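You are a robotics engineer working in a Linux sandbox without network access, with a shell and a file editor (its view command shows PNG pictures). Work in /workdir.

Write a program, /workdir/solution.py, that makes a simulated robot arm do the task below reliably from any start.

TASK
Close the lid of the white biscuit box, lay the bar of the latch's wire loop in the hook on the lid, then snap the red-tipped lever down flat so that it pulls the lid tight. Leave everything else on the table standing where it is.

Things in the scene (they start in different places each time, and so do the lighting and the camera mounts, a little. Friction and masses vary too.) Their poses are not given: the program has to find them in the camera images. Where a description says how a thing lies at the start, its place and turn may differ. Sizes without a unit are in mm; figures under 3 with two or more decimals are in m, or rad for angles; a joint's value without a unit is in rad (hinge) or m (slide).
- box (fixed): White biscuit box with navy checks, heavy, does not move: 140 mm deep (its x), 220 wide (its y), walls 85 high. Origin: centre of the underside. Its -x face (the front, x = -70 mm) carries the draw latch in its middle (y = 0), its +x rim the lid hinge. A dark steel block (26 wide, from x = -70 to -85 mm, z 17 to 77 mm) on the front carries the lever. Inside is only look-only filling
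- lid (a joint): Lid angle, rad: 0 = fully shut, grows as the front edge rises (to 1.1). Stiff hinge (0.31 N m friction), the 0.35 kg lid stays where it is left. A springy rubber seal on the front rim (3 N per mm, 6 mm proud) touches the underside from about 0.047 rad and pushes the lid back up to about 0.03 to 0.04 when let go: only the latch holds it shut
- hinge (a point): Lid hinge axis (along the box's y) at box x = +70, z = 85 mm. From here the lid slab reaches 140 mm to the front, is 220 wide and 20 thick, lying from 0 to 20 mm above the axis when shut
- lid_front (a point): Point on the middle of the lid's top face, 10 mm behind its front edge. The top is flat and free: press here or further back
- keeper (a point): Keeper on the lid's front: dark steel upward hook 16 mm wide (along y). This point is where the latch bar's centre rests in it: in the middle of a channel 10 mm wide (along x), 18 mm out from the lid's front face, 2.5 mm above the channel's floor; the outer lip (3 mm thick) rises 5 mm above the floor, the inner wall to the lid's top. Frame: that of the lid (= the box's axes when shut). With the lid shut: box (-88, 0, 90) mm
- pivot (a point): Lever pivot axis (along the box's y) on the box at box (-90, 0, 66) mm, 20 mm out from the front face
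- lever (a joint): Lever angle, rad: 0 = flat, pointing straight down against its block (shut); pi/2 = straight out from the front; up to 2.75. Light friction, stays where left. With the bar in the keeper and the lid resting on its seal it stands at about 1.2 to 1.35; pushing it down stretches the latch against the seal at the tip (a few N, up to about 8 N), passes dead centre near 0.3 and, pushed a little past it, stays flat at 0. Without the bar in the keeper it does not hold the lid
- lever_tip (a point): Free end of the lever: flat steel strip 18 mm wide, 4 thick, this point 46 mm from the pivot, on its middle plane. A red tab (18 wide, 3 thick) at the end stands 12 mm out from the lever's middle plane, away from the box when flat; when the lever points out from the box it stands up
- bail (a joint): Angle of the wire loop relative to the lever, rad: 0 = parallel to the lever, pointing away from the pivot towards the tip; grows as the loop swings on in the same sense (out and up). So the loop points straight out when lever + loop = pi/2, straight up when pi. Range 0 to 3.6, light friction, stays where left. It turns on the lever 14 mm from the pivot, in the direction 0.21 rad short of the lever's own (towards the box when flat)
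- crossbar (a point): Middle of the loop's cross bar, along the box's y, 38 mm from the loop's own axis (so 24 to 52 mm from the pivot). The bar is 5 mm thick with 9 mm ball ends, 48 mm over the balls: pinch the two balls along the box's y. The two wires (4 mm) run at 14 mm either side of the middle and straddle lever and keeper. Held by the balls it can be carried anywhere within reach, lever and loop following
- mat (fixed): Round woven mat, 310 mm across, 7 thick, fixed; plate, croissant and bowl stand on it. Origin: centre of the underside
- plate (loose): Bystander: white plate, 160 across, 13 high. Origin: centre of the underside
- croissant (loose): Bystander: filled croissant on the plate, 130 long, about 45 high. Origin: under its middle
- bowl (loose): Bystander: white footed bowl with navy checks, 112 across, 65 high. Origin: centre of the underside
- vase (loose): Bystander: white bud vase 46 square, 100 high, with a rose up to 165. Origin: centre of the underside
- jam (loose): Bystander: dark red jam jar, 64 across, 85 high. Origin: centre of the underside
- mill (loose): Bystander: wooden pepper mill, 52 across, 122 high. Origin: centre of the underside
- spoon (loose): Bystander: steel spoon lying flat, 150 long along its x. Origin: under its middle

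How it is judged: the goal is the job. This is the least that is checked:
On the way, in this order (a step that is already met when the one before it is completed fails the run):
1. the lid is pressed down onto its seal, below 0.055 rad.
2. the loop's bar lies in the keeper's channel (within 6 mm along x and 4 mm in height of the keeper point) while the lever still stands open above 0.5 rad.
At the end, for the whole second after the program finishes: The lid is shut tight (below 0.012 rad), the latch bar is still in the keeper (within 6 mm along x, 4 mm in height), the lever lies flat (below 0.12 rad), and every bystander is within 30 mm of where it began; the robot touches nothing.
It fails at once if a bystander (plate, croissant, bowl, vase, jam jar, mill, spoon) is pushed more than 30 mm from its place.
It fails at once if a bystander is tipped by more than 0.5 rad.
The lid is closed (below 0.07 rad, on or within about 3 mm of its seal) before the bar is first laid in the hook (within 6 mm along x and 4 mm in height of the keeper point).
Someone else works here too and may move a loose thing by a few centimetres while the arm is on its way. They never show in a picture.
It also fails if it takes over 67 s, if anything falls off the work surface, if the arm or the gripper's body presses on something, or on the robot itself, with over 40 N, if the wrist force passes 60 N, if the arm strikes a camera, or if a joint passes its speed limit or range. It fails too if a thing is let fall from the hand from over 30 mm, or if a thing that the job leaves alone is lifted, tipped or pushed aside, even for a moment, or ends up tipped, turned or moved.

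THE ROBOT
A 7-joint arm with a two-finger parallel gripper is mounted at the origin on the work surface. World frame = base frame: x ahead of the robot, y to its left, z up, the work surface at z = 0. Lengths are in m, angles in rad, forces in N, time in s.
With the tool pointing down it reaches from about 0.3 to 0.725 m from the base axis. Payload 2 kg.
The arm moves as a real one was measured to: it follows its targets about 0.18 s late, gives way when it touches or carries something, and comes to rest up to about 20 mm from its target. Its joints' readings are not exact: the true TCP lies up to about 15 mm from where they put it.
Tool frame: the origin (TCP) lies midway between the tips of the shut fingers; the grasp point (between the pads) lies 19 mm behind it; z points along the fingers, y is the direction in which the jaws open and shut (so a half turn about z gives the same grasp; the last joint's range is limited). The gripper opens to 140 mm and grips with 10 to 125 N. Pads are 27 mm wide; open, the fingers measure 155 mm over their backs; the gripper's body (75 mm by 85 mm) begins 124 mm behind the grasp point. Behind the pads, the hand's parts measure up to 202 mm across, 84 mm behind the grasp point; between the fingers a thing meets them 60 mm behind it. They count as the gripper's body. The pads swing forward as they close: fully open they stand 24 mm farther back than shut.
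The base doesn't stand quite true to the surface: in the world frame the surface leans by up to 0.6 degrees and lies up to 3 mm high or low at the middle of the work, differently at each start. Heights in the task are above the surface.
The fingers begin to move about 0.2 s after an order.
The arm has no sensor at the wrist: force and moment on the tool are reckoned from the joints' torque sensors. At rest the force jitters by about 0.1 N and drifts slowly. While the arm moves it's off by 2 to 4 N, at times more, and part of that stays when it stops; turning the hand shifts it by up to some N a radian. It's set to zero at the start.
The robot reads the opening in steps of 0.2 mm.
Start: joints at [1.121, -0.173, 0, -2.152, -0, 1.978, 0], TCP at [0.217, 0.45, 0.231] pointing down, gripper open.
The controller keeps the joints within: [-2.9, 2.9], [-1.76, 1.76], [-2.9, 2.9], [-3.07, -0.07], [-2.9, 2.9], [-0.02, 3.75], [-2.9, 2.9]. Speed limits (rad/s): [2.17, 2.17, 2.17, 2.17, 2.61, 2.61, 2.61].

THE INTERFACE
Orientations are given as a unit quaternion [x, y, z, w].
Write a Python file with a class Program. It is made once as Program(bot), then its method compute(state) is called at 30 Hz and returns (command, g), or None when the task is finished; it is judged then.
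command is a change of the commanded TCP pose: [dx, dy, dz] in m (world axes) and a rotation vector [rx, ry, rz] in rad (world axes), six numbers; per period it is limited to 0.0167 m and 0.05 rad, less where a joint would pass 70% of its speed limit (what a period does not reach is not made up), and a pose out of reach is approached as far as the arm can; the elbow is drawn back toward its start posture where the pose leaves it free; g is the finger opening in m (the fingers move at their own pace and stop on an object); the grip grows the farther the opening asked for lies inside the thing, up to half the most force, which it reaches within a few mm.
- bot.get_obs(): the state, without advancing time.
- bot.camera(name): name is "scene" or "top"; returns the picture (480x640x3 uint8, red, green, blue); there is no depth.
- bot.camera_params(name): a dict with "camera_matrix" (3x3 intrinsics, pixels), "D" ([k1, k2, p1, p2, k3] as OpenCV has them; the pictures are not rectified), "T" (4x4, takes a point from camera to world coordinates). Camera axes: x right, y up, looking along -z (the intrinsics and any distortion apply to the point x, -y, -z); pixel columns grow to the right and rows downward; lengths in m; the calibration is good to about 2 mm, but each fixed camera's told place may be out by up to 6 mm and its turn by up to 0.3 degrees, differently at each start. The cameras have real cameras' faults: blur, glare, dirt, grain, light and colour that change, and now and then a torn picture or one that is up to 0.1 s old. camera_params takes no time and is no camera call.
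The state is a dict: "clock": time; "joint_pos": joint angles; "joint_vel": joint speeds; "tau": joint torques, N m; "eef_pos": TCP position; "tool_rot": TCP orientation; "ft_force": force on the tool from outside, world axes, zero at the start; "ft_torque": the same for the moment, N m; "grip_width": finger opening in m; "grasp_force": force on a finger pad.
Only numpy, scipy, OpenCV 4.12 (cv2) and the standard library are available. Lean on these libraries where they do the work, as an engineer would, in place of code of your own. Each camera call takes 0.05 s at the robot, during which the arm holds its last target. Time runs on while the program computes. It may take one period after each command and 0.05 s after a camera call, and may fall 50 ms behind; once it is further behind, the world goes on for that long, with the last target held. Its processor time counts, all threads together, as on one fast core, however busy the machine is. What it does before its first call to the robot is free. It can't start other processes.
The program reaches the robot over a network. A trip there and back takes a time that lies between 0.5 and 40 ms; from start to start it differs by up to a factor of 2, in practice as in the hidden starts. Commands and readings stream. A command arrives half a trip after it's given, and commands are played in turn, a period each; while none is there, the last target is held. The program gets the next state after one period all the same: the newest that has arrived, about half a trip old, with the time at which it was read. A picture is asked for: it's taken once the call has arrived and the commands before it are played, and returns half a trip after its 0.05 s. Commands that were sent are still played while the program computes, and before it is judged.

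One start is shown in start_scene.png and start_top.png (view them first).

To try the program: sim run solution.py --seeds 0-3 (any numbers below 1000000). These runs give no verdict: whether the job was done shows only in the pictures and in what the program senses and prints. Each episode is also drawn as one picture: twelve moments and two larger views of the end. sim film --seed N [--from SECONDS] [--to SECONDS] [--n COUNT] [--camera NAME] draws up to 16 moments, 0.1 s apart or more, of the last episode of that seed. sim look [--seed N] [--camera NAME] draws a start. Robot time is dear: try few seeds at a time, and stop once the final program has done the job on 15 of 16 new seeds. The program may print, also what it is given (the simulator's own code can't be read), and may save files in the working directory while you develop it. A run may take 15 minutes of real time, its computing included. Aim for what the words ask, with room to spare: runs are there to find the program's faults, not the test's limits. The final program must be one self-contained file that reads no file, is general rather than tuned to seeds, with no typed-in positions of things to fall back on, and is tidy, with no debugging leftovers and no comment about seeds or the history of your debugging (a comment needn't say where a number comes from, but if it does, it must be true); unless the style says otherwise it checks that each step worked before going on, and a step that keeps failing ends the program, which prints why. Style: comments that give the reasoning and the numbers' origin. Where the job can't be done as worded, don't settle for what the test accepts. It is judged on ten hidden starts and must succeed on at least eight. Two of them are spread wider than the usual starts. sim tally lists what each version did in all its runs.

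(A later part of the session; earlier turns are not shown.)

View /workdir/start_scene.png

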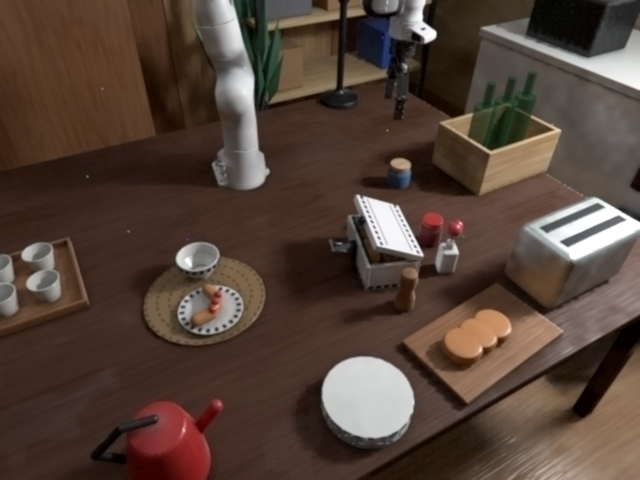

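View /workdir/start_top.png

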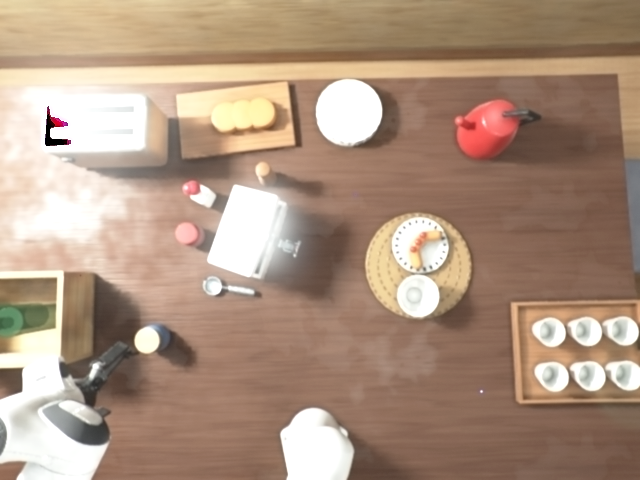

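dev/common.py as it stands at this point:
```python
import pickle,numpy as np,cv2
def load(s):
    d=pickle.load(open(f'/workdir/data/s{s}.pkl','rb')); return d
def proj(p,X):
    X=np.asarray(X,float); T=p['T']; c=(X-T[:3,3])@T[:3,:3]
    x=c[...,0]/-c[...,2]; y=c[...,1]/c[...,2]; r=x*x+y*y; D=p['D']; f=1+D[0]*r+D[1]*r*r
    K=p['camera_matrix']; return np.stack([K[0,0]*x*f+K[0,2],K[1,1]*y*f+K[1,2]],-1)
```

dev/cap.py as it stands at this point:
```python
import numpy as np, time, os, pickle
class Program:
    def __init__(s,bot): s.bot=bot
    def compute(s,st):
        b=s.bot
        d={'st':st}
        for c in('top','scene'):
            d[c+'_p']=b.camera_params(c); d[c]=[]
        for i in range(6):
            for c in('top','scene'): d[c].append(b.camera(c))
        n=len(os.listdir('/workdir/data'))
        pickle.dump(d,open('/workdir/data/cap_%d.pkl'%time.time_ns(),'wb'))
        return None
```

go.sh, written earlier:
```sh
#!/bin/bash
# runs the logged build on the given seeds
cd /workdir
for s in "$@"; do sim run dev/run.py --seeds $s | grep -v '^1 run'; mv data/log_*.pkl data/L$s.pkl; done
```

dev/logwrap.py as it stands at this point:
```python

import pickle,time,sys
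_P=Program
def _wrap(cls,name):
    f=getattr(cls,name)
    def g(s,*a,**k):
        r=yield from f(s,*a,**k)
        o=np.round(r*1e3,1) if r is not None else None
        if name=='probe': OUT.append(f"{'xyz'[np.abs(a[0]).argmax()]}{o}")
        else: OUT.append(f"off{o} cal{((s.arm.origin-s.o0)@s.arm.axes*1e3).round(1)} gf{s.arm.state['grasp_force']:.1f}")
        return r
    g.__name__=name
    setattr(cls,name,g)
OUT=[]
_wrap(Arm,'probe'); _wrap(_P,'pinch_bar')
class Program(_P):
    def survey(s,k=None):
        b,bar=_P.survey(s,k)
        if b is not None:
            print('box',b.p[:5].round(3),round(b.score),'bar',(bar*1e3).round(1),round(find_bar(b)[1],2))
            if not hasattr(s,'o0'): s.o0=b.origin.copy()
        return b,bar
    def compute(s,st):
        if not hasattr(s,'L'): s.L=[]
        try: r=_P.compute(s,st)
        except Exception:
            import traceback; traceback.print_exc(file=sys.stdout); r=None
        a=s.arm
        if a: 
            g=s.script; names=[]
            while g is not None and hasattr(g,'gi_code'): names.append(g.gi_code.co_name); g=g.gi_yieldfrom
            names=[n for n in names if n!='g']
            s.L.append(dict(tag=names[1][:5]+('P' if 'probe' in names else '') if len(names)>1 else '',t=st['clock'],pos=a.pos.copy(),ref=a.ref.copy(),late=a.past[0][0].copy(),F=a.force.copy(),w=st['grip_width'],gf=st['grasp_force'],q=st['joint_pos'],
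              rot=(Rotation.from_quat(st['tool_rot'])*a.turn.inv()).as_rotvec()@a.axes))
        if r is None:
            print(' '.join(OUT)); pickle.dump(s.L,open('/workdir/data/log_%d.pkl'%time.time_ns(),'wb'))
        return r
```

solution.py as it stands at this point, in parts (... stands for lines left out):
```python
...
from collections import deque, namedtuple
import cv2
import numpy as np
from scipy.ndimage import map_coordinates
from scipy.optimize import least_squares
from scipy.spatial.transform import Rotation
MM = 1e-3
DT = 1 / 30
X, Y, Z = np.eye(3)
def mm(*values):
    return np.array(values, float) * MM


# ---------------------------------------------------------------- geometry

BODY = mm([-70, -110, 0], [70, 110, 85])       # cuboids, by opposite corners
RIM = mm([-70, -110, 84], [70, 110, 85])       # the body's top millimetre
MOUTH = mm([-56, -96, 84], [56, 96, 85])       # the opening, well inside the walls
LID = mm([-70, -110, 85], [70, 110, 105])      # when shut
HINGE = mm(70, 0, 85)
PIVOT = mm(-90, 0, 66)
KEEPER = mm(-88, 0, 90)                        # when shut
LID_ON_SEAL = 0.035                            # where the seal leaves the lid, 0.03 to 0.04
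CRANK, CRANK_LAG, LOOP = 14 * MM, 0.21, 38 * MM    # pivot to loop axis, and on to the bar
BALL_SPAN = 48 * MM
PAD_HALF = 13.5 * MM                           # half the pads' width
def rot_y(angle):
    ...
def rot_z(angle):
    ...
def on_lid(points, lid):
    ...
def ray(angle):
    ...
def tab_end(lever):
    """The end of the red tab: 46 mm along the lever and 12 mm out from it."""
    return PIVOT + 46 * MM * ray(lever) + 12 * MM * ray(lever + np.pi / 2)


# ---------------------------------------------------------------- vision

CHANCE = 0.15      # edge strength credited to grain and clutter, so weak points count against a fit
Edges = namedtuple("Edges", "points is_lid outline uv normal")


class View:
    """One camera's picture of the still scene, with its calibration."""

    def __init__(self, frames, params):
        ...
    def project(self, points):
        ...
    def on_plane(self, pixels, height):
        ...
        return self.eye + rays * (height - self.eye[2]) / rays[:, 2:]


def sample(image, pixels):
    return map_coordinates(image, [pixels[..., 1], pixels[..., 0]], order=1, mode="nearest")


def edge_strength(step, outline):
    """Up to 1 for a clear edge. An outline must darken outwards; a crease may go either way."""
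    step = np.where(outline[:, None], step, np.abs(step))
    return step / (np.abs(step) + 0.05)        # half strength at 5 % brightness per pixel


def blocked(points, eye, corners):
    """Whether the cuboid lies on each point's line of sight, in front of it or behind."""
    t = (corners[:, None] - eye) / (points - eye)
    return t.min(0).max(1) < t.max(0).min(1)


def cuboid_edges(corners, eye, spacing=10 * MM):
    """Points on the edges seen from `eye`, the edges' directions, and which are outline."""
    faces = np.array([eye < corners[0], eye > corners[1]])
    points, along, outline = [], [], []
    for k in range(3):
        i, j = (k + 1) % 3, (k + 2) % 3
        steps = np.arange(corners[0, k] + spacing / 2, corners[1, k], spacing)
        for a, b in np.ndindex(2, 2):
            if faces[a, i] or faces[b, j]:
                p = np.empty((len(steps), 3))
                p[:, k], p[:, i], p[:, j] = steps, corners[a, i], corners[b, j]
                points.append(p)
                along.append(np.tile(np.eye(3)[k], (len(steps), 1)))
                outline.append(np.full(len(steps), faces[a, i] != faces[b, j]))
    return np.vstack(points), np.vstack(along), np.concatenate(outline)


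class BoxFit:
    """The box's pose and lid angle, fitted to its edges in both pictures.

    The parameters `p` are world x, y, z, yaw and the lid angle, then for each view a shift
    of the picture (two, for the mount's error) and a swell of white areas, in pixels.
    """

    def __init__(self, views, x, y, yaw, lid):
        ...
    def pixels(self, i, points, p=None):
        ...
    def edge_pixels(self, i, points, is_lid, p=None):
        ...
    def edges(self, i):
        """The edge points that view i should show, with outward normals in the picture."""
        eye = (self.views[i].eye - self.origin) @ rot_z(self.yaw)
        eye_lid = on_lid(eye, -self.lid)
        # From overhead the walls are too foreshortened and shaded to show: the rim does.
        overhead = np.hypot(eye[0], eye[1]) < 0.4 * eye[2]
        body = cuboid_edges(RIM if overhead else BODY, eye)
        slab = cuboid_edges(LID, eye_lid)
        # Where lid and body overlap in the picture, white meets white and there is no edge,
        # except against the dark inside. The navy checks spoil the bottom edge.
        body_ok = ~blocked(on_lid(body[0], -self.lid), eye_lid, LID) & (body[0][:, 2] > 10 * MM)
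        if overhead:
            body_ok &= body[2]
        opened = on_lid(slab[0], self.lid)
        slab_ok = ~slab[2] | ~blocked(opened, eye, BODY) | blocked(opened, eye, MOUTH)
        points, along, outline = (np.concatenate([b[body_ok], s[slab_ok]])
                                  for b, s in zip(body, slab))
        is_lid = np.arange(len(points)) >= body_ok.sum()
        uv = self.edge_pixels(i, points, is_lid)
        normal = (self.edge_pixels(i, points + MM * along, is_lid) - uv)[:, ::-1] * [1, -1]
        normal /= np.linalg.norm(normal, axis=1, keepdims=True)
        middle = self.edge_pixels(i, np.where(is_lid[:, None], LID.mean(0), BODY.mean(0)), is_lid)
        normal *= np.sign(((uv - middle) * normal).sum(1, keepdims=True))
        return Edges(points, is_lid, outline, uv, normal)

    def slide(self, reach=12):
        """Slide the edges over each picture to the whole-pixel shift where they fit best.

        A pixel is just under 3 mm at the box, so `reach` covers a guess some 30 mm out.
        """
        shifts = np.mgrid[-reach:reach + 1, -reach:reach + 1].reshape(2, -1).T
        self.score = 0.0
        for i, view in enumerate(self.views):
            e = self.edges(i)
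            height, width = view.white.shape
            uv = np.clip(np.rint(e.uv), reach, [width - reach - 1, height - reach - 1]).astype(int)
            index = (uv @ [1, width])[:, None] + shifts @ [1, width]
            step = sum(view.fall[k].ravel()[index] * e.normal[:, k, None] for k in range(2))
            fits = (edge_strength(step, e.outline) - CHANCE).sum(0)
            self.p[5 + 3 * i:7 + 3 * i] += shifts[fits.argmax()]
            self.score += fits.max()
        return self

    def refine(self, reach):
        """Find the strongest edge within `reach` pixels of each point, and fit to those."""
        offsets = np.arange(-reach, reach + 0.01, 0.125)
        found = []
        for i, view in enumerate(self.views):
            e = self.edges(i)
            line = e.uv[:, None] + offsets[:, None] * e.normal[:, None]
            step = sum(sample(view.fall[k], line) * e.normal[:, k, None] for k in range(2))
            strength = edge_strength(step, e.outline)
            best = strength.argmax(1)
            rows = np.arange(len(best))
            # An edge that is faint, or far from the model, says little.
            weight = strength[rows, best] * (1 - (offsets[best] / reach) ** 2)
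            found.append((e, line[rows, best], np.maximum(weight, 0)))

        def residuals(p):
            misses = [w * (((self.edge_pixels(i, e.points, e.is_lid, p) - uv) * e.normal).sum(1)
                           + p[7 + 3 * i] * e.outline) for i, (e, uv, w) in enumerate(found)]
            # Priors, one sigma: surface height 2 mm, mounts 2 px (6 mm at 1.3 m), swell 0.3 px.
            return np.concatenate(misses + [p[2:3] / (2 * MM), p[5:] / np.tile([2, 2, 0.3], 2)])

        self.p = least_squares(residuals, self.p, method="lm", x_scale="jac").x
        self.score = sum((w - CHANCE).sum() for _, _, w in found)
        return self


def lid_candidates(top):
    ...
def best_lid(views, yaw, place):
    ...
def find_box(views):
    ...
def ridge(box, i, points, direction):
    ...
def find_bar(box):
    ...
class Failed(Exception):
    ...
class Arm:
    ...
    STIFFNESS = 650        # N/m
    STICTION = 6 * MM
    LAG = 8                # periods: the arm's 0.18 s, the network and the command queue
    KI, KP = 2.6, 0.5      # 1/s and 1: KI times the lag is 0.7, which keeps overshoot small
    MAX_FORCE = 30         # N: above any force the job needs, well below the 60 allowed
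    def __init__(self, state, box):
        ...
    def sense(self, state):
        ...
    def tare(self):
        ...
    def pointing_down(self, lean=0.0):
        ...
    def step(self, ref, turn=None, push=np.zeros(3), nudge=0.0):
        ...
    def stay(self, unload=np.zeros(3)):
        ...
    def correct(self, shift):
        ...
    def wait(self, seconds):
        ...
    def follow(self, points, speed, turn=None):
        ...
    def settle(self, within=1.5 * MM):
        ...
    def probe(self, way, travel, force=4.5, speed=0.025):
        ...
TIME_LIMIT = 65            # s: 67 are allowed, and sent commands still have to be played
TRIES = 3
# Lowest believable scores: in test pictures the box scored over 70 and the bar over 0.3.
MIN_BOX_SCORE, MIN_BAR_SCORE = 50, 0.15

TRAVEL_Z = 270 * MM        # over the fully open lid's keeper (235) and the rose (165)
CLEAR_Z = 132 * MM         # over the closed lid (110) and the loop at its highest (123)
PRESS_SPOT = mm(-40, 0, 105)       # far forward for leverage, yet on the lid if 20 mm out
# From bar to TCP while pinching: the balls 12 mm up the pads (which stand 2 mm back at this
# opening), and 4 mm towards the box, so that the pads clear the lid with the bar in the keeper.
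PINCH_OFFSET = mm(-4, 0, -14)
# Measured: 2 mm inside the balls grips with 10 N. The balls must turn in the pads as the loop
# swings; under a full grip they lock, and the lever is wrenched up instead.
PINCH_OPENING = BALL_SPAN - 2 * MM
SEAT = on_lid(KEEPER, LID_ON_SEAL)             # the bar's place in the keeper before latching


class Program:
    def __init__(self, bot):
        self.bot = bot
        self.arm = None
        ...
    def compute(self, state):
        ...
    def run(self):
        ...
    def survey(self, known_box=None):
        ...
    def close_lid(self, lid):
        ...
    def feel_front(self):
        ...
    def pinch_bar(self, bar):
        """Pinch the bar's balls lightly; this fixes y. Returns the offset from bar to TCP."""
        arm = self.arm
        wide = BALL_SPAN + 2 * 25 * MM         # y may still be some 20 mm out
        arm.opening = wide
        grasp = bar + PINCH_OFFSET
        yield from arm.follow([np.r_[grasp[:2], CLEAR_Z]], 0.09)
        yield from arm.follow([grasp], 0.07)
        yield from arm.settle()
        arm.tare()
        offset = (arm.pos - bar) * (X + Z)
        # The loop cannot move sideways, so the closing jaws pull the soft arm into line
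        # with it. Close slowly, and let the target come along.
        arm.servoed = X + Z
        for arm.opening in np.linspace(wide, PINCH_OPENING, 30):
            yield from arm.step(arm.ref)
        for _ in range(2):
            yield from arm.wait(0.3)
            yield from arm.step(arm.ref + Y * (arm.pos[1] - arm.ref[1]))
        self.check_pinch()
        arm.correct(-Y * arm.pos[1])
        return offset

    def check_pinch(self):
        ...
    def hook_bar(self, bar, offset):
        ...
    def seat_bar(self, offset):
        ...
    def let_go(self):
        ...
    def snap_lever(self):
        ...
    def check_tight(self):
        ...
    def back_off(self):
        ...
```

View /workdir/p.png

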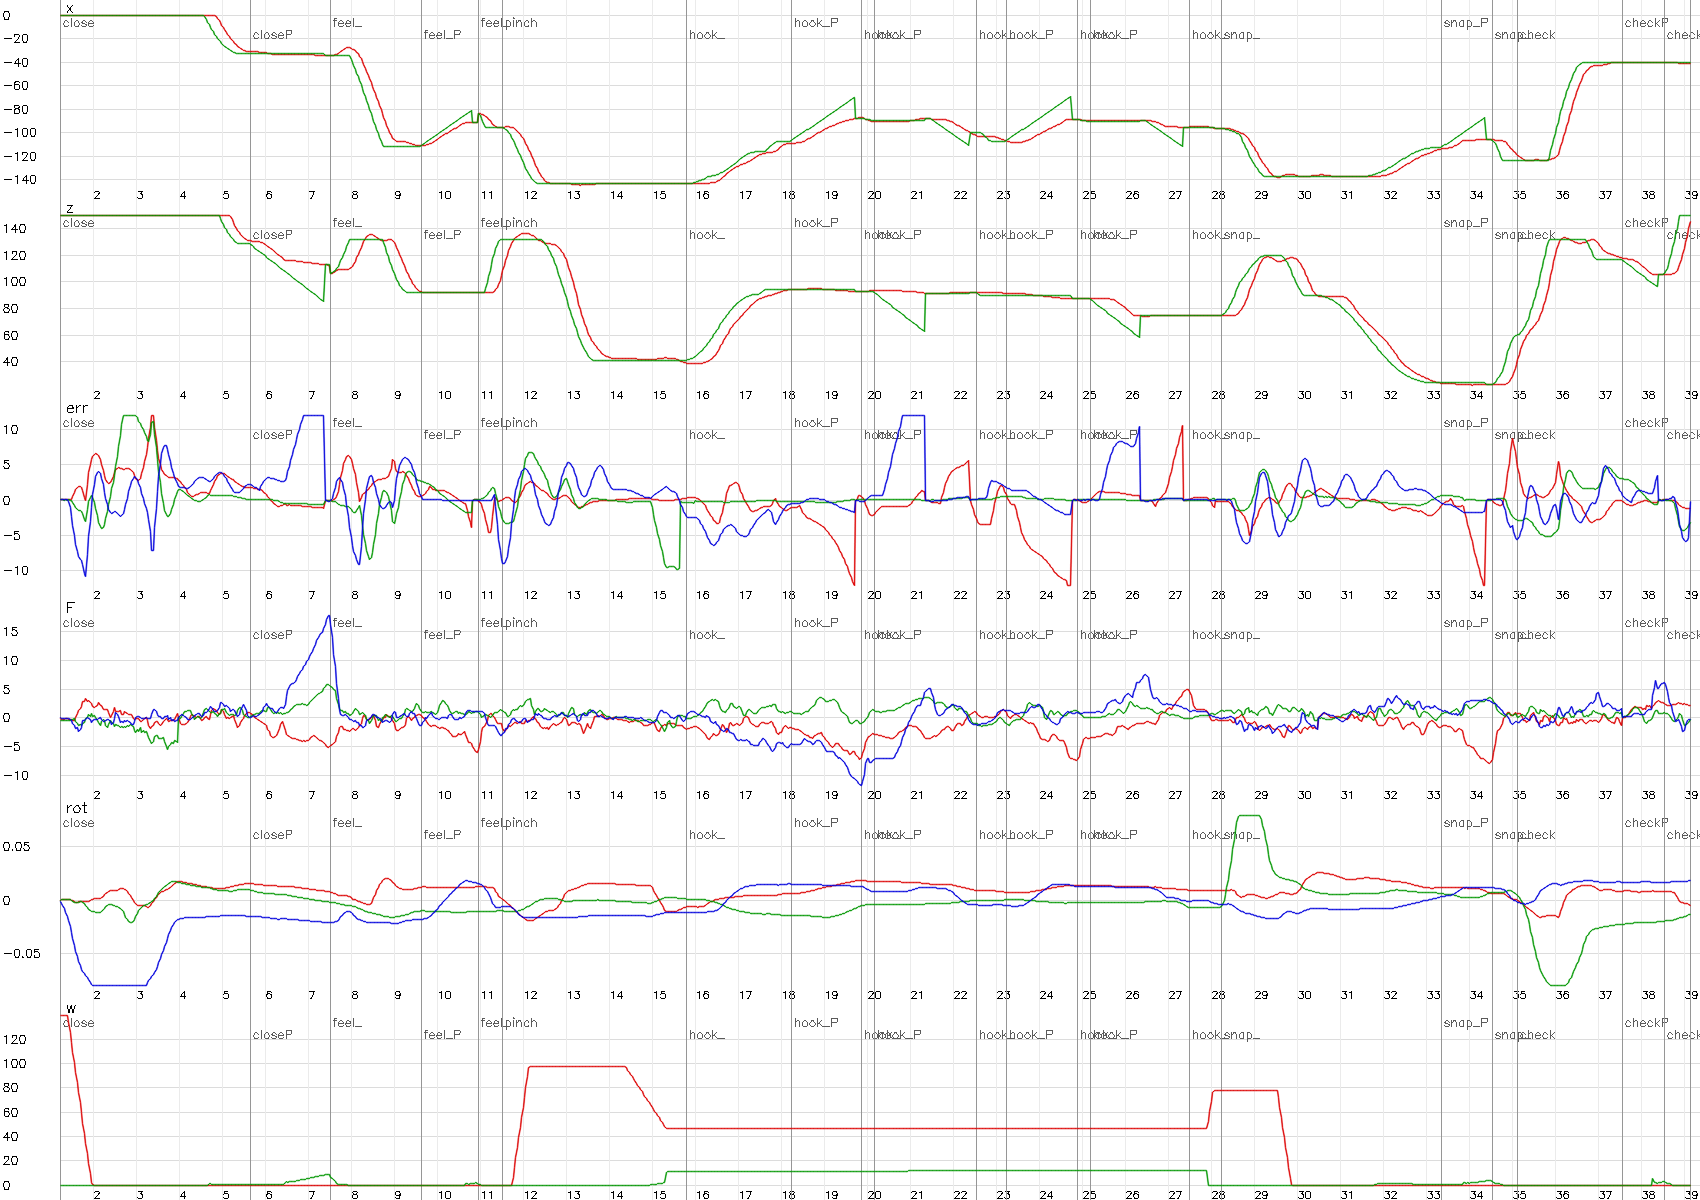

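```bash
cd /workdir; cat > dev/tv2.py <<'E'
import sys,time;sys.path.insert(0,'dev');sys.path.insert(0,'.')
from common import load
from solution import *
rows=[]
for s,zt in ((0,80),(6,73.5),(8,63)):
    d=load(s); V=[View(d[c],d[c+'_p']) for c in('top','scene')]
    f=find_box(V); B=find_bar(f); print(f.p.round(3),B); r=[]
    for i,c in enumerate(('top','scene')):
        u,v=f.pixels(i,np.array([-.04,0,.08])).astype(int)-60
        im=cv2.resize(np.median(d[c],0)[v:v+120,u:u+120,::-1].astype('uint8'),None,fx=6,fy=6,interpolation=cv2.INTER_CUBIC)
        P=lambda q,col:cv2.circle(im,tuple(((q-[u,v]+.5)*6-.5).round().astype(int)),2,col,-1)
        for q in f.edges(i).uv: P(q,(0,0,255))
        for y in(-.0195,.0195):
            P(f.pixels(i,B[0]+[0,y,0]),(0,0,255));P(f.pixels(i,np.array([B[0][0],y,zt/1e3])),(0,255,0))
        for y in np.arange(-.11,.111,.01): P(f.pixels(i,np.array([-.07,y,0])),(255,255,0))
        r.append(im)
    rows.append(np.vstack(r))
cv2.imwrite('z.png',np.hstack(rows))
E
python3 dev/tv2.py
```

View /workdir/z.png

```text
[ 4.890e-01  4.300e-02  2.000e-03  1.203e+00  7.040e-01 -2.250e-01
  5.600e-02  3.270e-01  1.750e-01 -2.796e+00  1.220e-01] (array([-0.13492184,  0.        ,  0.08283513]), np.float32(0.6800605))
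[ 5.190e-01  1.560e-01  1.000e-03  1.481e+00  7.830e-01 -4.300e-02
 -2.271e+00  1.590e-01 -1.155e+00 -9.580e-01 -4.600e-02] (array([-0.13516984,  0.        ,  0.07605876]), np.float32(0.6491703))
[ 0.557  0.115  0.     1.787  0.714  0.753 -0.558  0.086  0.714  2.225
 -0.199] (array([-0.13903685,  0.        ,  0.05851714]), np.float32(0.5556733))
```

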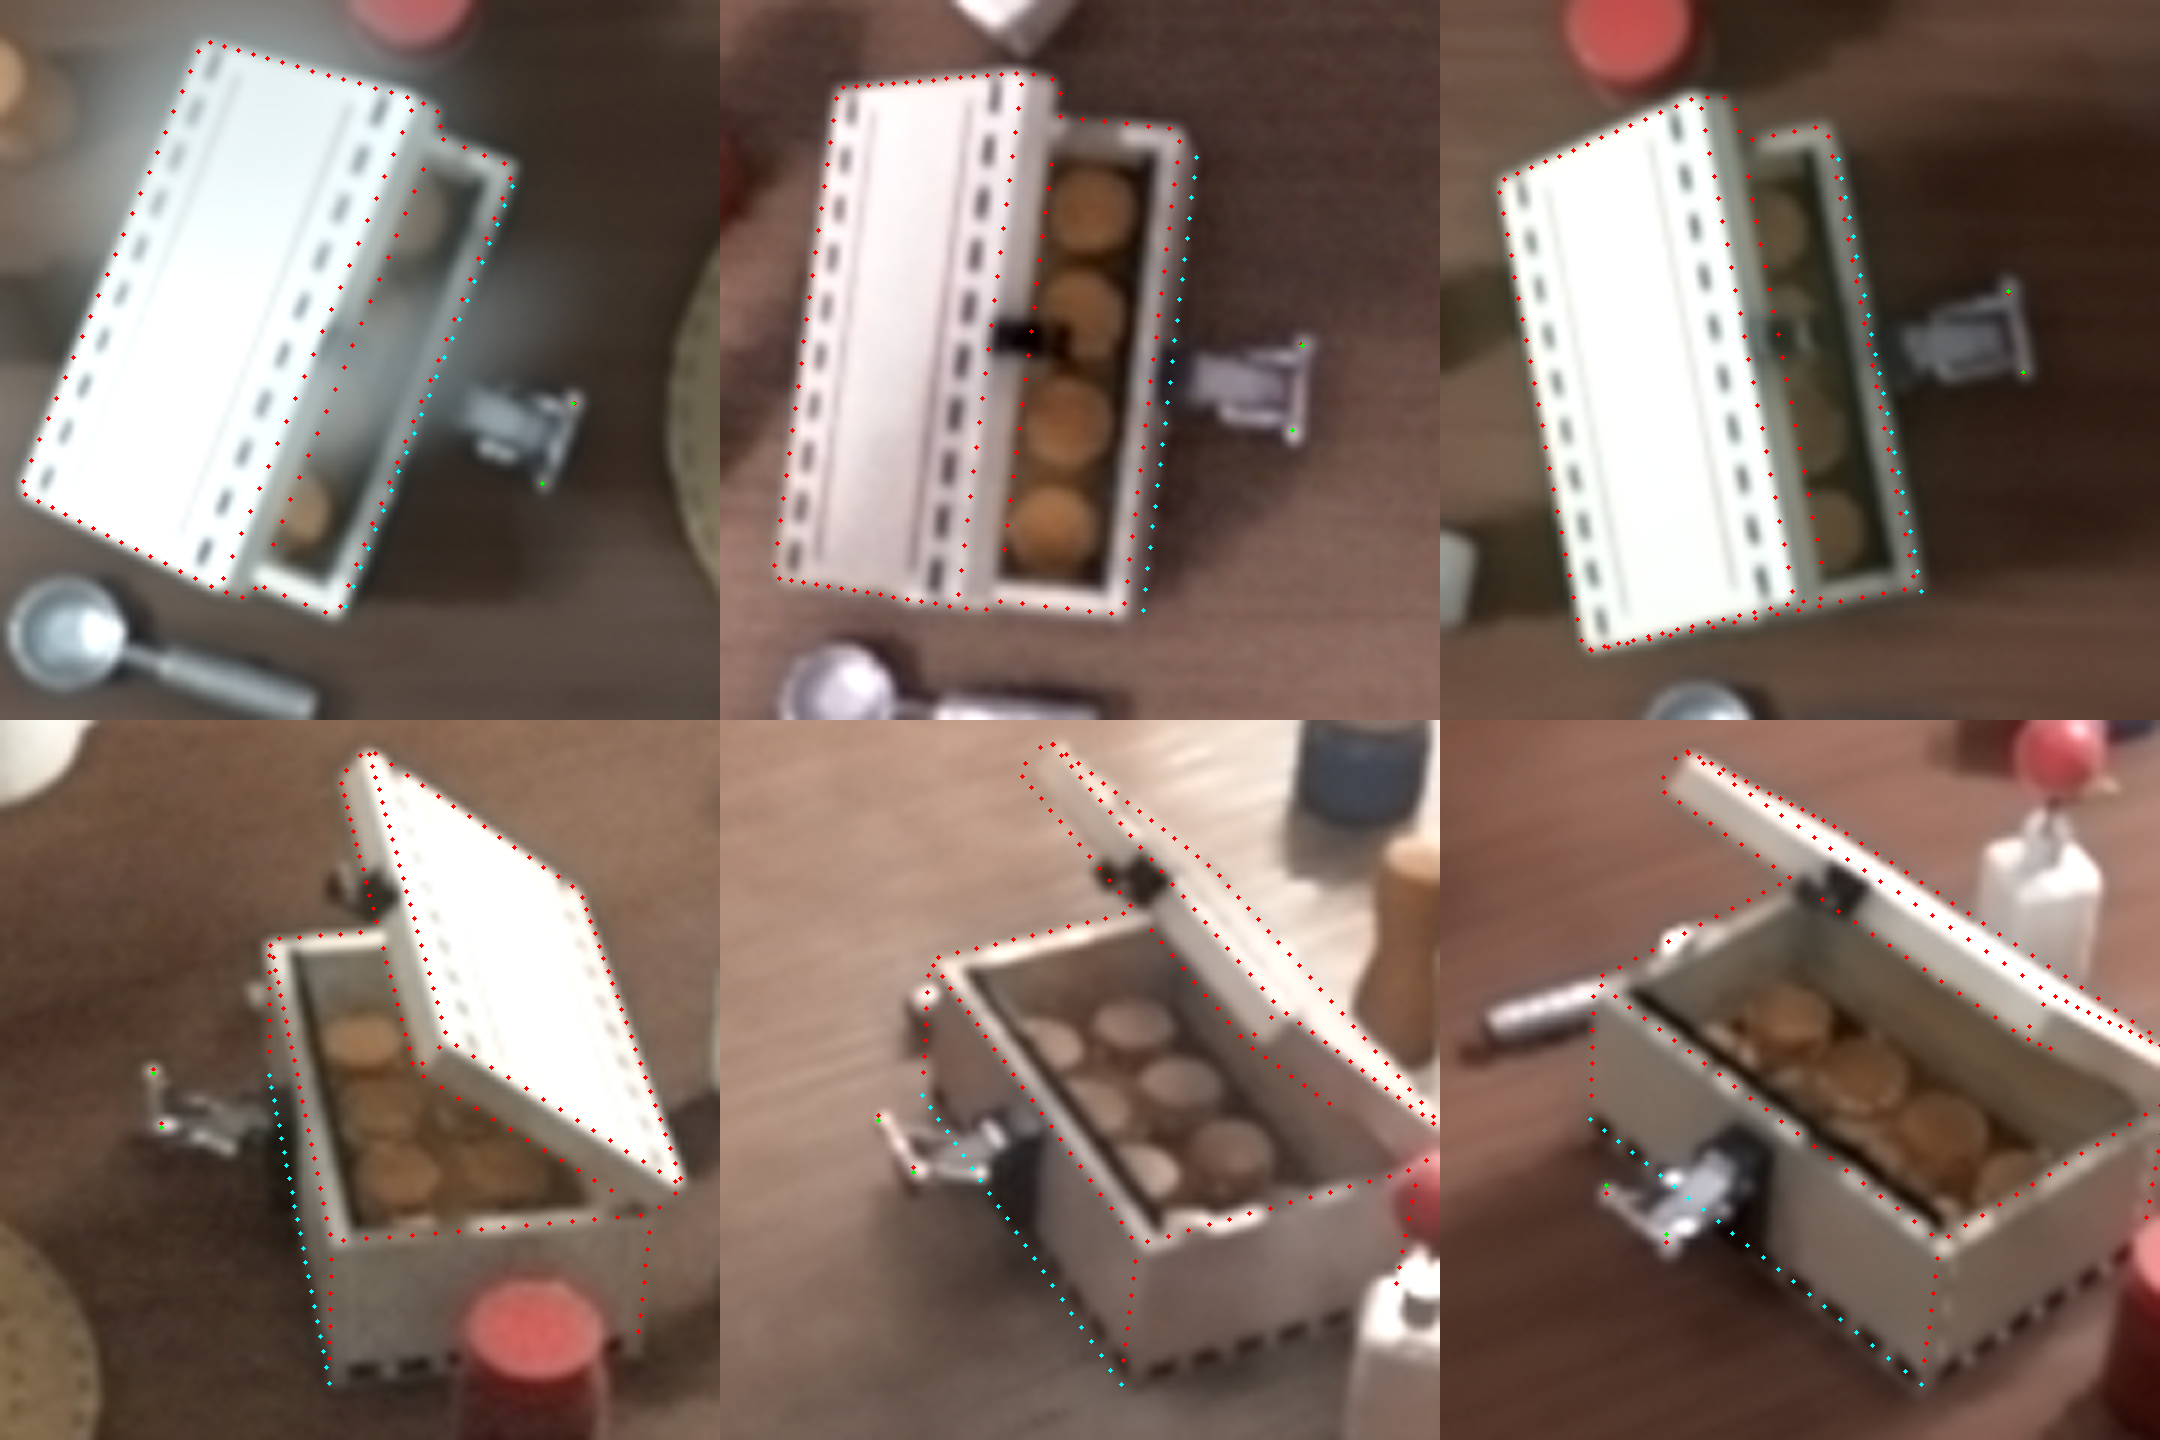

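```bash
cd /workdir; python3 - <<'E'
s=open('solution.py').read()
s=s.replace('''MOUTH = mm([-56, -96, 84], [56, 96, 85])       # the opening, well inside the walls
''','''MOUTH = mm([-56, -96, 84], [56, 96, 85])       # the opening, well inside the walls
WALL = 8 * MM                                  # the walls' thickness, measured in the pictures
''')
s=s.replace('"points is_lid outline uv normal"','"points is_lid outline signed uv normal"')
s=s.replace('''def edge_strength(step, outline):
    """Up to 1 for a clear edge. An outline must darken outwards; a crease may go either way."""
    step = np.where(outline[:, None], step, np.abs(step))''','''def edge_strength(step, signed):
    """Up to 1 for a clear edge. A signed one must darken along its normal."""
    step = np.where(signed[:, None], step, np.abs(step))''').replace("edge_strength(step, e.outline)","edge_strength(step, e.signed)")
a=s.index("def cuboid_edges"); b=s.index("class BoxFit")
s=s[:a]+'''def edge_rows(start, end, outline, darker):
    """A point every 10 mm of an edge: rows of place, direction, dark side, is-outline."""
    length = np.linalg.norm(end - start)
    along = (end - start) / length
    points = start + np.outer(np.arange(5 * MM, length, 10 * MM), along)
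    return np.c_[points, np.tile(np.r_[along, darker, outline], (len(points), 1))]


def cuboid_edges(corners, eye, lit_top):
    """Rows for the edges seen from `eye`.

    An outline is darker on the outside. A crease between two visible faces may go either
    way (dark side 0), except that with `lit_top` the top is brighter than the sides.
    """
    faces = np.array([eye < corners[0], eye > corners[1]])
    rows = []
    for k, a, b in np.ndindex(3, 2, 2):
        i, j = (k + 1) % 3, (k + 2) % 3
        if faces[a, i] or faces[b, j]:
            ends = corners.copy()
            ends[:, i], ends[:, j] = corners[a, i], corners[b, j]
            outline = faces[a, i] != faces[b, j]
            darker = ends.mean(0) - corners.mean(0) if outline else -Z * (lit_top and k != 2)
            rows.append(edge_rows(*ends, outline, darker))
    return np.vstack(rows)


'''+s[b:]
a=s.index("        body = cuboid_edges(RIM"); b=s.index("    def slide")
s=s[:a]+'''        body = cuboid_edges(RIM if overhead else BODY, eye, lit_top=True)
        # The side walls' inner edges are strong, and would else be taken for the outer ones.
        x, y, z = BODY[1] - WALL * (X + Y)
        body = np.vstack([body] + [
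            edge_rows(np.array([-x, side * y, z]), np.array([x, side * y, z]), True, -side * Y)
            for side in (-1, 1)])
        slab = cuboid_edges(LID, eye_lid, lit_top=False)
        # Where lid and body overlap in the picture, white meets white and there is no edge,
        # except against the dark inside. The navy checks spoil the bottom edge.
        body = body[~blocked(on_lid(body[:, :3], -self.lid), eye_lid, LID) & (body[:, 2] > 10 * MM)]
        opened = on_lid(slab[:, :3], self.lid)
        slab = slab[(slab[:, 9] == 0) | ~blocked(opened, eye, BODY) | blocked(opened, eye, MOUTH)]
        points, along, darker, outline = np.hsplit(np.vstack([body, slab]), [3, 6, 9])
        is_lid = np.arange(len(points)) >= len(body)
        uv = self.edge_pixels(i, points, is_lid)
        normal = (self.edge_pixels(i, points + MM * along, is_lid) - uv)[:, ::-1] * [1, -1]
        normal /= np.linalg.norm(normal, axis=1, keepdims=True)
        to_dark = self.edge_pixels(i, points + 0.01 * darker, is_lid) - uv
        normal[(to_dark * normal).sum(1) < 0] *= -1
        return Edges(points, is_lid, outline[:, 0], darker.any(1), uv, normal)

'''+s[b:]
s=s.replace("with outward normals in the picture","with their normals in the picture")
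open('solution.py','w').write(s)
E
for s in $(seq 16 39); do sim run dev/cap.py --seeds $s >/dev/null; mv data/cap_* data/s$s.pkl; done
cat > dev/tv3.py <<'E'
import sys,time;sys.path.insert(0,'dev');sys.path.insert(0,'.')
from common import load
import solution as S
from solution import *
from multiprocessing import Pool
np.set_printoptions(suppress=True,linewidth=200)
truth={0:79.9,6:73.2,8:63.2,1:71.6}
def one(a):
    s,w=a; S.WALL=w*MM
    d=load(s); o=[]
    for sl in (slice(0,3),slice(3,6)):
        V=[View(d[c][sl],d[c+'_p']) for c in('top','scene')]
        f=find_box(V); 
        if f is None: o.append(np.full(8,np.nan)); continue
        B=find_bar(f); o.append(np.r_[f.score,f.p[[0,1,3,4]],B[0][[0,2]]*1e3,B[1]])
    return o
if __name__=='__main__':
  with Pool(4) as P:
    if len(sys.argv)>1:
      for w in (6,7,8,9,10,11):
        r=np.array(P.map(one,[(s,w) for s in range(10)])); print(w,r[...,0].mean(),[(r[s,:,6]-z).round(1) for s,z in truth.items()])
    else:
        r=P.map(one,[(s,S.WALL/MM) for s in range(40)])
        for s,x in enumerate(r): print(s,x[0].round(3),(x[1]-x[0]).round(3),truth.get(s,''))
E
export OMP_NUM_THREADS=1 OPENBLAS_NUM_THREADS=1; python3 dev/tv3.py w; python3 dev/tv3.py
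```

```text
6 124.27840800950337 [array([5.1, 5.1]), array([7.7, 7.7]), array([2.1, 3.2]), array([3.3, 3.3])]
7 127.79019037570438 [array([5.1, 5.1]), array([7.4, 7.4]), array([2.1, 3.2]), array([2.2, 2.2])]
8 130.70012961996025 [array([5.1, 5.1]), array([6.2, 7.4]), array([2.1, 3.2]), array([2.2, 2.2])]
9 133.26236187700482 [array([5.1, 5.1]), array([7.4, 7.4]), array([2.1, 3.2]), array([2.2, 2.2])]
10 135.17986497010367 [array([6.4, 5.1]), array([6.2, 6.2]), array([2.1, 3.2]), array([3.3, 3.3])]
11 135.14398083613477 [array([6.4, 6.4]), array([6.2, 6.2]), array([2.1, 3.2]), array([3.3, 3.3])]
0 [ 128.828    0.489    0.041    1.206    0.713 -134.319   85.024    0.692] [-3.449 -0.     0.    -0.     0.001  0.     0.     0.003] 79.9
1 [ 147.605    0.58     0.11     1.908    0.508 -134.318   73.838    0.426] [ 1.359 -0.     0.     0.    -0.     0.     0.     0.002] 71.6
2 [ 124.325    0.502   -0.011    1.269    0.594 -139.519   68.904    0.582] [17.097  0.    -0.001 -0.001  0.005  0.287  1.103  0.005] 
3 [ 102.649    0.54     0.136    1.638    0.377 -138.155   68.674    0.461] [-0.411 -0.     0.    -0.002  0.002  0.     0.    -0.008] 
4 [ 128.475    0.584    0.074    1.255    0.622 -136.18    74.015    0.453] [-7.194 -0.    -0.    -0.001  0.019  1.362 -1.201 -0.098] 
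5 [ 127.143    0.544    0.026    1.414    0.355 -137.068   63.096    0.722] [-1.609 -0.    -0.     0.     0.     0.657 -1.031  0.018] 
6 [ 122.926    0.523    0.155    1.482    0.798 -135.21    79.412    0.719] [ 4.097 -0.     0.     0.001 -0.007 -0.199  1.221  0.001] 73.2
7 [ 143.349    0.56     0.179    1.369    0.474 -138.561   72.185    0.585] [-1.665  0.     0.    -0.     0.     0.     0.     0.002] 
8 [ 153.836    0.567    0.109    1.799    0.777 -137.431   65.289    0.581] [-2.     0.    -0.     0.001 -0.001  0.276  1.106 -0.01 ] 63.2
9 [ 124.635    0.536    0.109    1.781    0.792 -129.637   86.604    0.663] [ 0.233  0.001  0.    -0.003  0.    -0.127  1.165 -0.008] 
10 [ 118.921    0.556    0.14     1.308    0.564 -137.674   64.175    0.599] [-1.926 -0.     0.     0.001 -0.005 -0.551  1.124 -0.014] 
11 [  93.132    0.546    0.151    1.227    0.405 -139.631   76.264    0.434] [14.043  0.001 -0.    -0.004  0.004  0.46  -0.245 -0.008] 
12 [ 149.036    0.555    0.211    1.336    0.497 -136.837   64.212    0.626] [-3.139 -0.     0.     0.     0.     0.     0.    -0.   ] 
13 [ 125.476    0.56     0.16     1.391    0.367 -134.96    85.365    0.674] [ 0.034 -0.     0.     0.001 -0.     0.     0.    -0.012] 
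14 [ 138.755    0.54    -0.005    1.851    0.63  -135.69    75.045    0.746] [ 0.239 -0.001  0.     0.001  0.007  0.918 -0.116  0.004] 
15 [ 142.396    0.561    0.231    1.229    0.594 -136.191   63.184    0.758] [ 0.441 -0.     0.     0.001 -0.002  0.     0.    -0.   ] 
16 [ 151.995    0.562   -0.002    1.462    0.62  -135.254   63.321    0.675] [-0.628 -0.     0.    -0.002 -0.001  0.     0.    -0.005] 
17 [ 102.721    0.492    0.024    1.474    0.421 -138.949   65.349    0.552] [-1.963 -0.001  0.001  0.001  0.046  0.074  3.425 -0.005] 
18 [ 117.577    0.514    0.032    1.262    0.793 -136.18    74.015    0.61 ] [-1.899  0.    -0.    -0.     0.    -0.031 -2.189 -0.002] 
19 [ 161.174    0.582    0.05     1.246    0.485 -133.324   82.263    0.62 ] [ 0.547  0.    -0.    -0.001  0.     0.     0.    -0.005] 
20 [ 118.775    0.523   -0.006    1.592    0.531 -138.33    53.968    0.636] [ 6.894 -0.001  0.    -0.001 -0.003  0.     0.    -0.014] 
21 [ 109.804    0.554    0.157    1.261    0.627 -135.522   85.708    0.64 ] [ 5.407  0.    -0.    -0.    -0.001  0.     0.     0.006] 
22 [ 144.474    0.571    0.007    1.689    0.549 -130.413   94.764    0.499] [ 0.473  0.     0.     0.001 -0.001  0.     0.    -0.002] 
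23 [ 153.969    0.57     0.032    1.28     0.648 -137.223   78.901    0.781] [-0.091 -0.     0.     0.    -0.001  0.     0.     0.001] 
24 [ 141.206    0.479    0.002    1.581    0.591 -134.61    80.381    0.597] [ 1.342 -0.     0.    -0.    -0.002  0.     0.    -0.001] 
25 [ 122.177    0.531    0.134    1.472    0.478 -134.299   71.763    0.627] [-1.148  0.003 -0.001 -0.005 -0.126 -0.459 -1.044  0.015] 
26 [ 149.81     0.537    0.024    1.729    0.709 -134.818   72.814    0.628] [-0.195 -0.    -0.     0.002  0.007  0.     0.     0.004] 
27 [  96.836    0.557    0.154    1.449    0.768 -139.519   68.904    0.548] [-1.988 -0.     0.     0.001  0.001  0.     0.    -0.005] 
28 [ 136.452    0.533    0.168    1.228    0.356 -136.211   71.827    0.734] [ 6.654 -0.001  0.    -0.001  0.004  0.     0.    -0.001] 
29 [ 121.415    0.448    0.11     1.398    0.415 -136.202   56.557    0.564] [-0.222 -0.     0.     0.    -0.005 -0.801 -0.155  0.018] 
30 [ 174.386    0.551    0.021    1.648    0.703 -135.507   77.226    0.641] [ 1.547 -0.    -0.    -0.001 -0.     0.     0.     0.002] 
31 [ 160.952    0.548    0.021    1.556    0.651 -135.204   49.937    0.637] [-1.243  0.     0.    -0.    -0.002 -0.852  0.927  0.02 ] 
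32 [ 135.946    0.507    0.151    1.442    0.654 -129.597   92.612    0.57 ] [-1.007 -0.     0.    -0.001  0.003  0.698 -0.463  0.007] 
33 [ 122.205    0.593    0.15     1.385    0.599 -137.007   74.153    0.741] [ 9.67   0.001 -0.001 -0.001  0.005  0.826 -0.138 -0.004] 
34 [ 133.81     0.509    0.163    1.682    0.556 -132.896   85.589    0.432] [ 1.765 -0.     0.     0.     0.001  0.     0.     0.009] 
35 [ 107.45     0.584    0.185    1.906    0.383 -136.246   54.277    0.685] [ 1.935 -0.     0.001 -0.002 -0.011 -1.451 -0.258 -0.006] 
36 [ 133.615    0.552    0.15     1.498    0.645 -138.176   73.259    0.745] [-0.387  0.     0.     0.    -0.     0.     0.     0.005] 
37 [ 142.531    0.572    0.06     1.727    0.497 -134.799   81.596    0.559] [ 0.506  0.    -0.    -0.     0.001  0.     0.     0.003] 
38 [ 139.822    0.531   -0.025    1.675    0.787 -135.254   63.321    0.621] [-0.064  0.    -0.    -0.001 -0.007  0.     0.     0.001] 
39 [ 136.069    0.502    0.227    1.429    0.594 -139.41    73.643    0.732] [-1.89   0.    -0.    -0.001  0.     0.     0.    -0.007]
```

```bash
cd /workdir; python3 - <<'E'
s=open('solution.py').read()
s=s.replace("WALL = 8 * MM ","WALL = 10 * MM")
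s=s.replace('''the balls 12 mm up the pads (which stand 2 mm back at this
# opening), and 4 mm towards''','''the balls 18 mm behind the TCP, at the pads' middle,
# and 4 mm towards''').replace("mm(-4, 0, -14)","mm(-4, 0, -18)")
s=s.replace('''        offset = (arm.pos - bar) * (X + Z)
''','''        offset = (arm.pos - bar) * (X + Z) + BAR_SAG * Z
''')
s=s.replace("SEAT = on_lid","""# Measured against the keeper's floor: the pinched bar sits this much lower than it was seen.
BAR_SAG = 3 * MM
SEAT = on_lid""")
open('solution.py','w').write(s)
s=open('dev/logwrap.py').read()
s=s.replace('''if name=='probe': OUT''','''if name=='probe' and r is not None and s.opening>0: OUT.append(f"BAR{'xyz'[np.abs(a[0]).argmax()]}{((r-OFF[0])*1e3).round(1)[[0,2]]}")
        elif name=='probe': OUT''').replace('else: OUT.append(f"off','else: OFF[:]=[r]; OUT.append(f"off').replace("OUT=[]","OUT=[];OFF=[];np.set_printoptions(suppress=True)")
open('dev/logwrap.py','w').write(s)
E
cat solution.py dev/logwrap.py > dev/run.py; dev/go.sh 9 22 29 31 35 11
```

```text
seed 9: ran (34.76 s, 0.99 s of it while the program computed)
  peaks (forces smoothed over 0.04 s; joint_speed as a share of its limit): {'wrist_N': 18.83, 'joint_speed': 0.39}
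  printed:
    box [0.539 0.108 0.001 1.776 0.689] 134 bar [-129.6    0.    86.6] 0.63
    Done: the lid is latched tight.
    z[-34.   -0.6 111.1] x[-87.7  59.6  91.8] off[ -4.2   0.  -14.4] cal[-4.2 -5.   5. ] gf10.9 BARx[-81.  107.8] BARz[-81.9  93.4] BARx[-87.3  93.6] x[-105.4   -0.4   22.7] z[-40.2  -0.9 105.7]
seed 9 drawn, picture: /workdir/pics/film_49_9.png
seed 22: ran (36.31 s, 1.77 s of it while the program computed)
  peaks (forces smoothed over 0.04 s; joint_speed as a share of its limit): {'wrist_N': 18.99, 'joint_speed': 0.36}
  printed:
    box [0.573 0.006 0.001 1.687 0.553] 146 bar [-130.4    0.    94.8] 0.5
    Done: the lid is latched tight.
    z[-34.2  -0.8 110.7] x[-86.6  58.8  91.7] off[ -4.2   0.  -16.5] cal[-3.1 -8.2  4.6] gf10.3 BARx[-83.1 107.8] BARz[-84.3 102.4] BARx[-89.1 102.5] x[-105.9    0.1   21.6] z[-40.4  -0.5 105.6]
seed 22 drawn, picture: /workdir/pics/film_50_22.png
seed 29: ran (35.09 s, 0.57 s of it while the program computed)
  peaks (forces smoothed over 0.04 s; joint_speed as a share of its limit): {'wrist_N': 18.5, 'joint_speed': 0.31}
  printed:
    box [0.449 0.109 0.001 1.398 0.408] 120 bar [-137.     0.    56.4] 0.58
    Done: the lid is latched tight.
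    z[-34.1   0.1 111.3] x[-80.7  61.6  92. ] off[ -5.2   0.  -14. ] cal[ 2.8 -3.   5.2] gf10.5 BARx[-82.7 110.5] BARz[-83.7  95.7] BARx[-89.1  95.6] x[-106.9    1.4   22.9] z[-39.2  -2.1 105.4]
seed 29 drawn, picture: /workdir/pics/film_51_29.png
seed 31: ran (37.41 s, 1.3 s of it while the program computed)
  peaks (forces smoothed over 0.04 s; joint_speed as a share of its limit): {'wrist_N': 18.86, 'joint_speed': 0.33}
  printed:
    box [0.547 0.022 0.002 1.558 0.65 ] 168 bar [-135.1    0.    48.8] 0.65
    Done: the lid is latched tight.
    z[-34.5  -0.5 112.7] x[-83.4  60.5  92. ] off[ -4.3   0.  -13.6] cal[ 0.1 -5.9  6.6] gf10.6 BARx[-82.6 107.6] BARz[-83.6  94.6] BARx[-89.   94.7] x[-105.9    0.2   22.7] z[-40.1  -0.8 105.6]
seed 31 drawn, picture: /workdir/pics/film_52_31.png
seed 35: ran (36.99 s, 0.58 s of it while the program computed)
  peaks (forces smoothed over 0.04 s; joint_speed as a share of its limit): {'wrist_N': 18.5, 'joint_speed': 0.41}
  printed:
    box [0.587 0.185 0.002 1.903 0.376] 112 bar [-137.7    0.    55.2] 0.68
    Done: the lid is latched tight.
    z[-33.4  -0.4 113.4] x[-82.7  59.9  91.4] off[ -4.2   0.  -13.5] cal[ 0.8 -4.9  7.3] gf10.7 BARx[-84.7 107.6] BARz[-85.7  94.1] BARx[-91.2  94.2] x[-105.     0.1   22.4] z[-40.6  -0.4 105.7]
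seed 35 drawn, picture: /workdir/pics/film_53_35.png
seed 11: ran (36.83 s, 1.23 s of it while the program computed)
  peaks (forces smoothed over 0.04 s; joint_speed as a share of its limit): {'wrist_N': 19.82, 'joint_speed': 0.29}
  printed:
    box [0.548 0.151 0.    1.225 0.408] 106 bar [-139.6    0.    76.3] 0.43
    Done: the lid is latched tight.
    z[-35.    1.5 109.4] x[-75.6  60.7  91.8] off[ -4.3   0.  -13.5] cal[ 7.9 -7.5  3.3] gf10.6 BARx[-83.9 110.1] BARz[-84.8  95.4] BARx[-90.4  95.4] x[-106.1    4.1   21.9] z[-40.2  -0.1 105.6]
seed 11 drawn, picture: /workdir/pics/film_54_11.png
```

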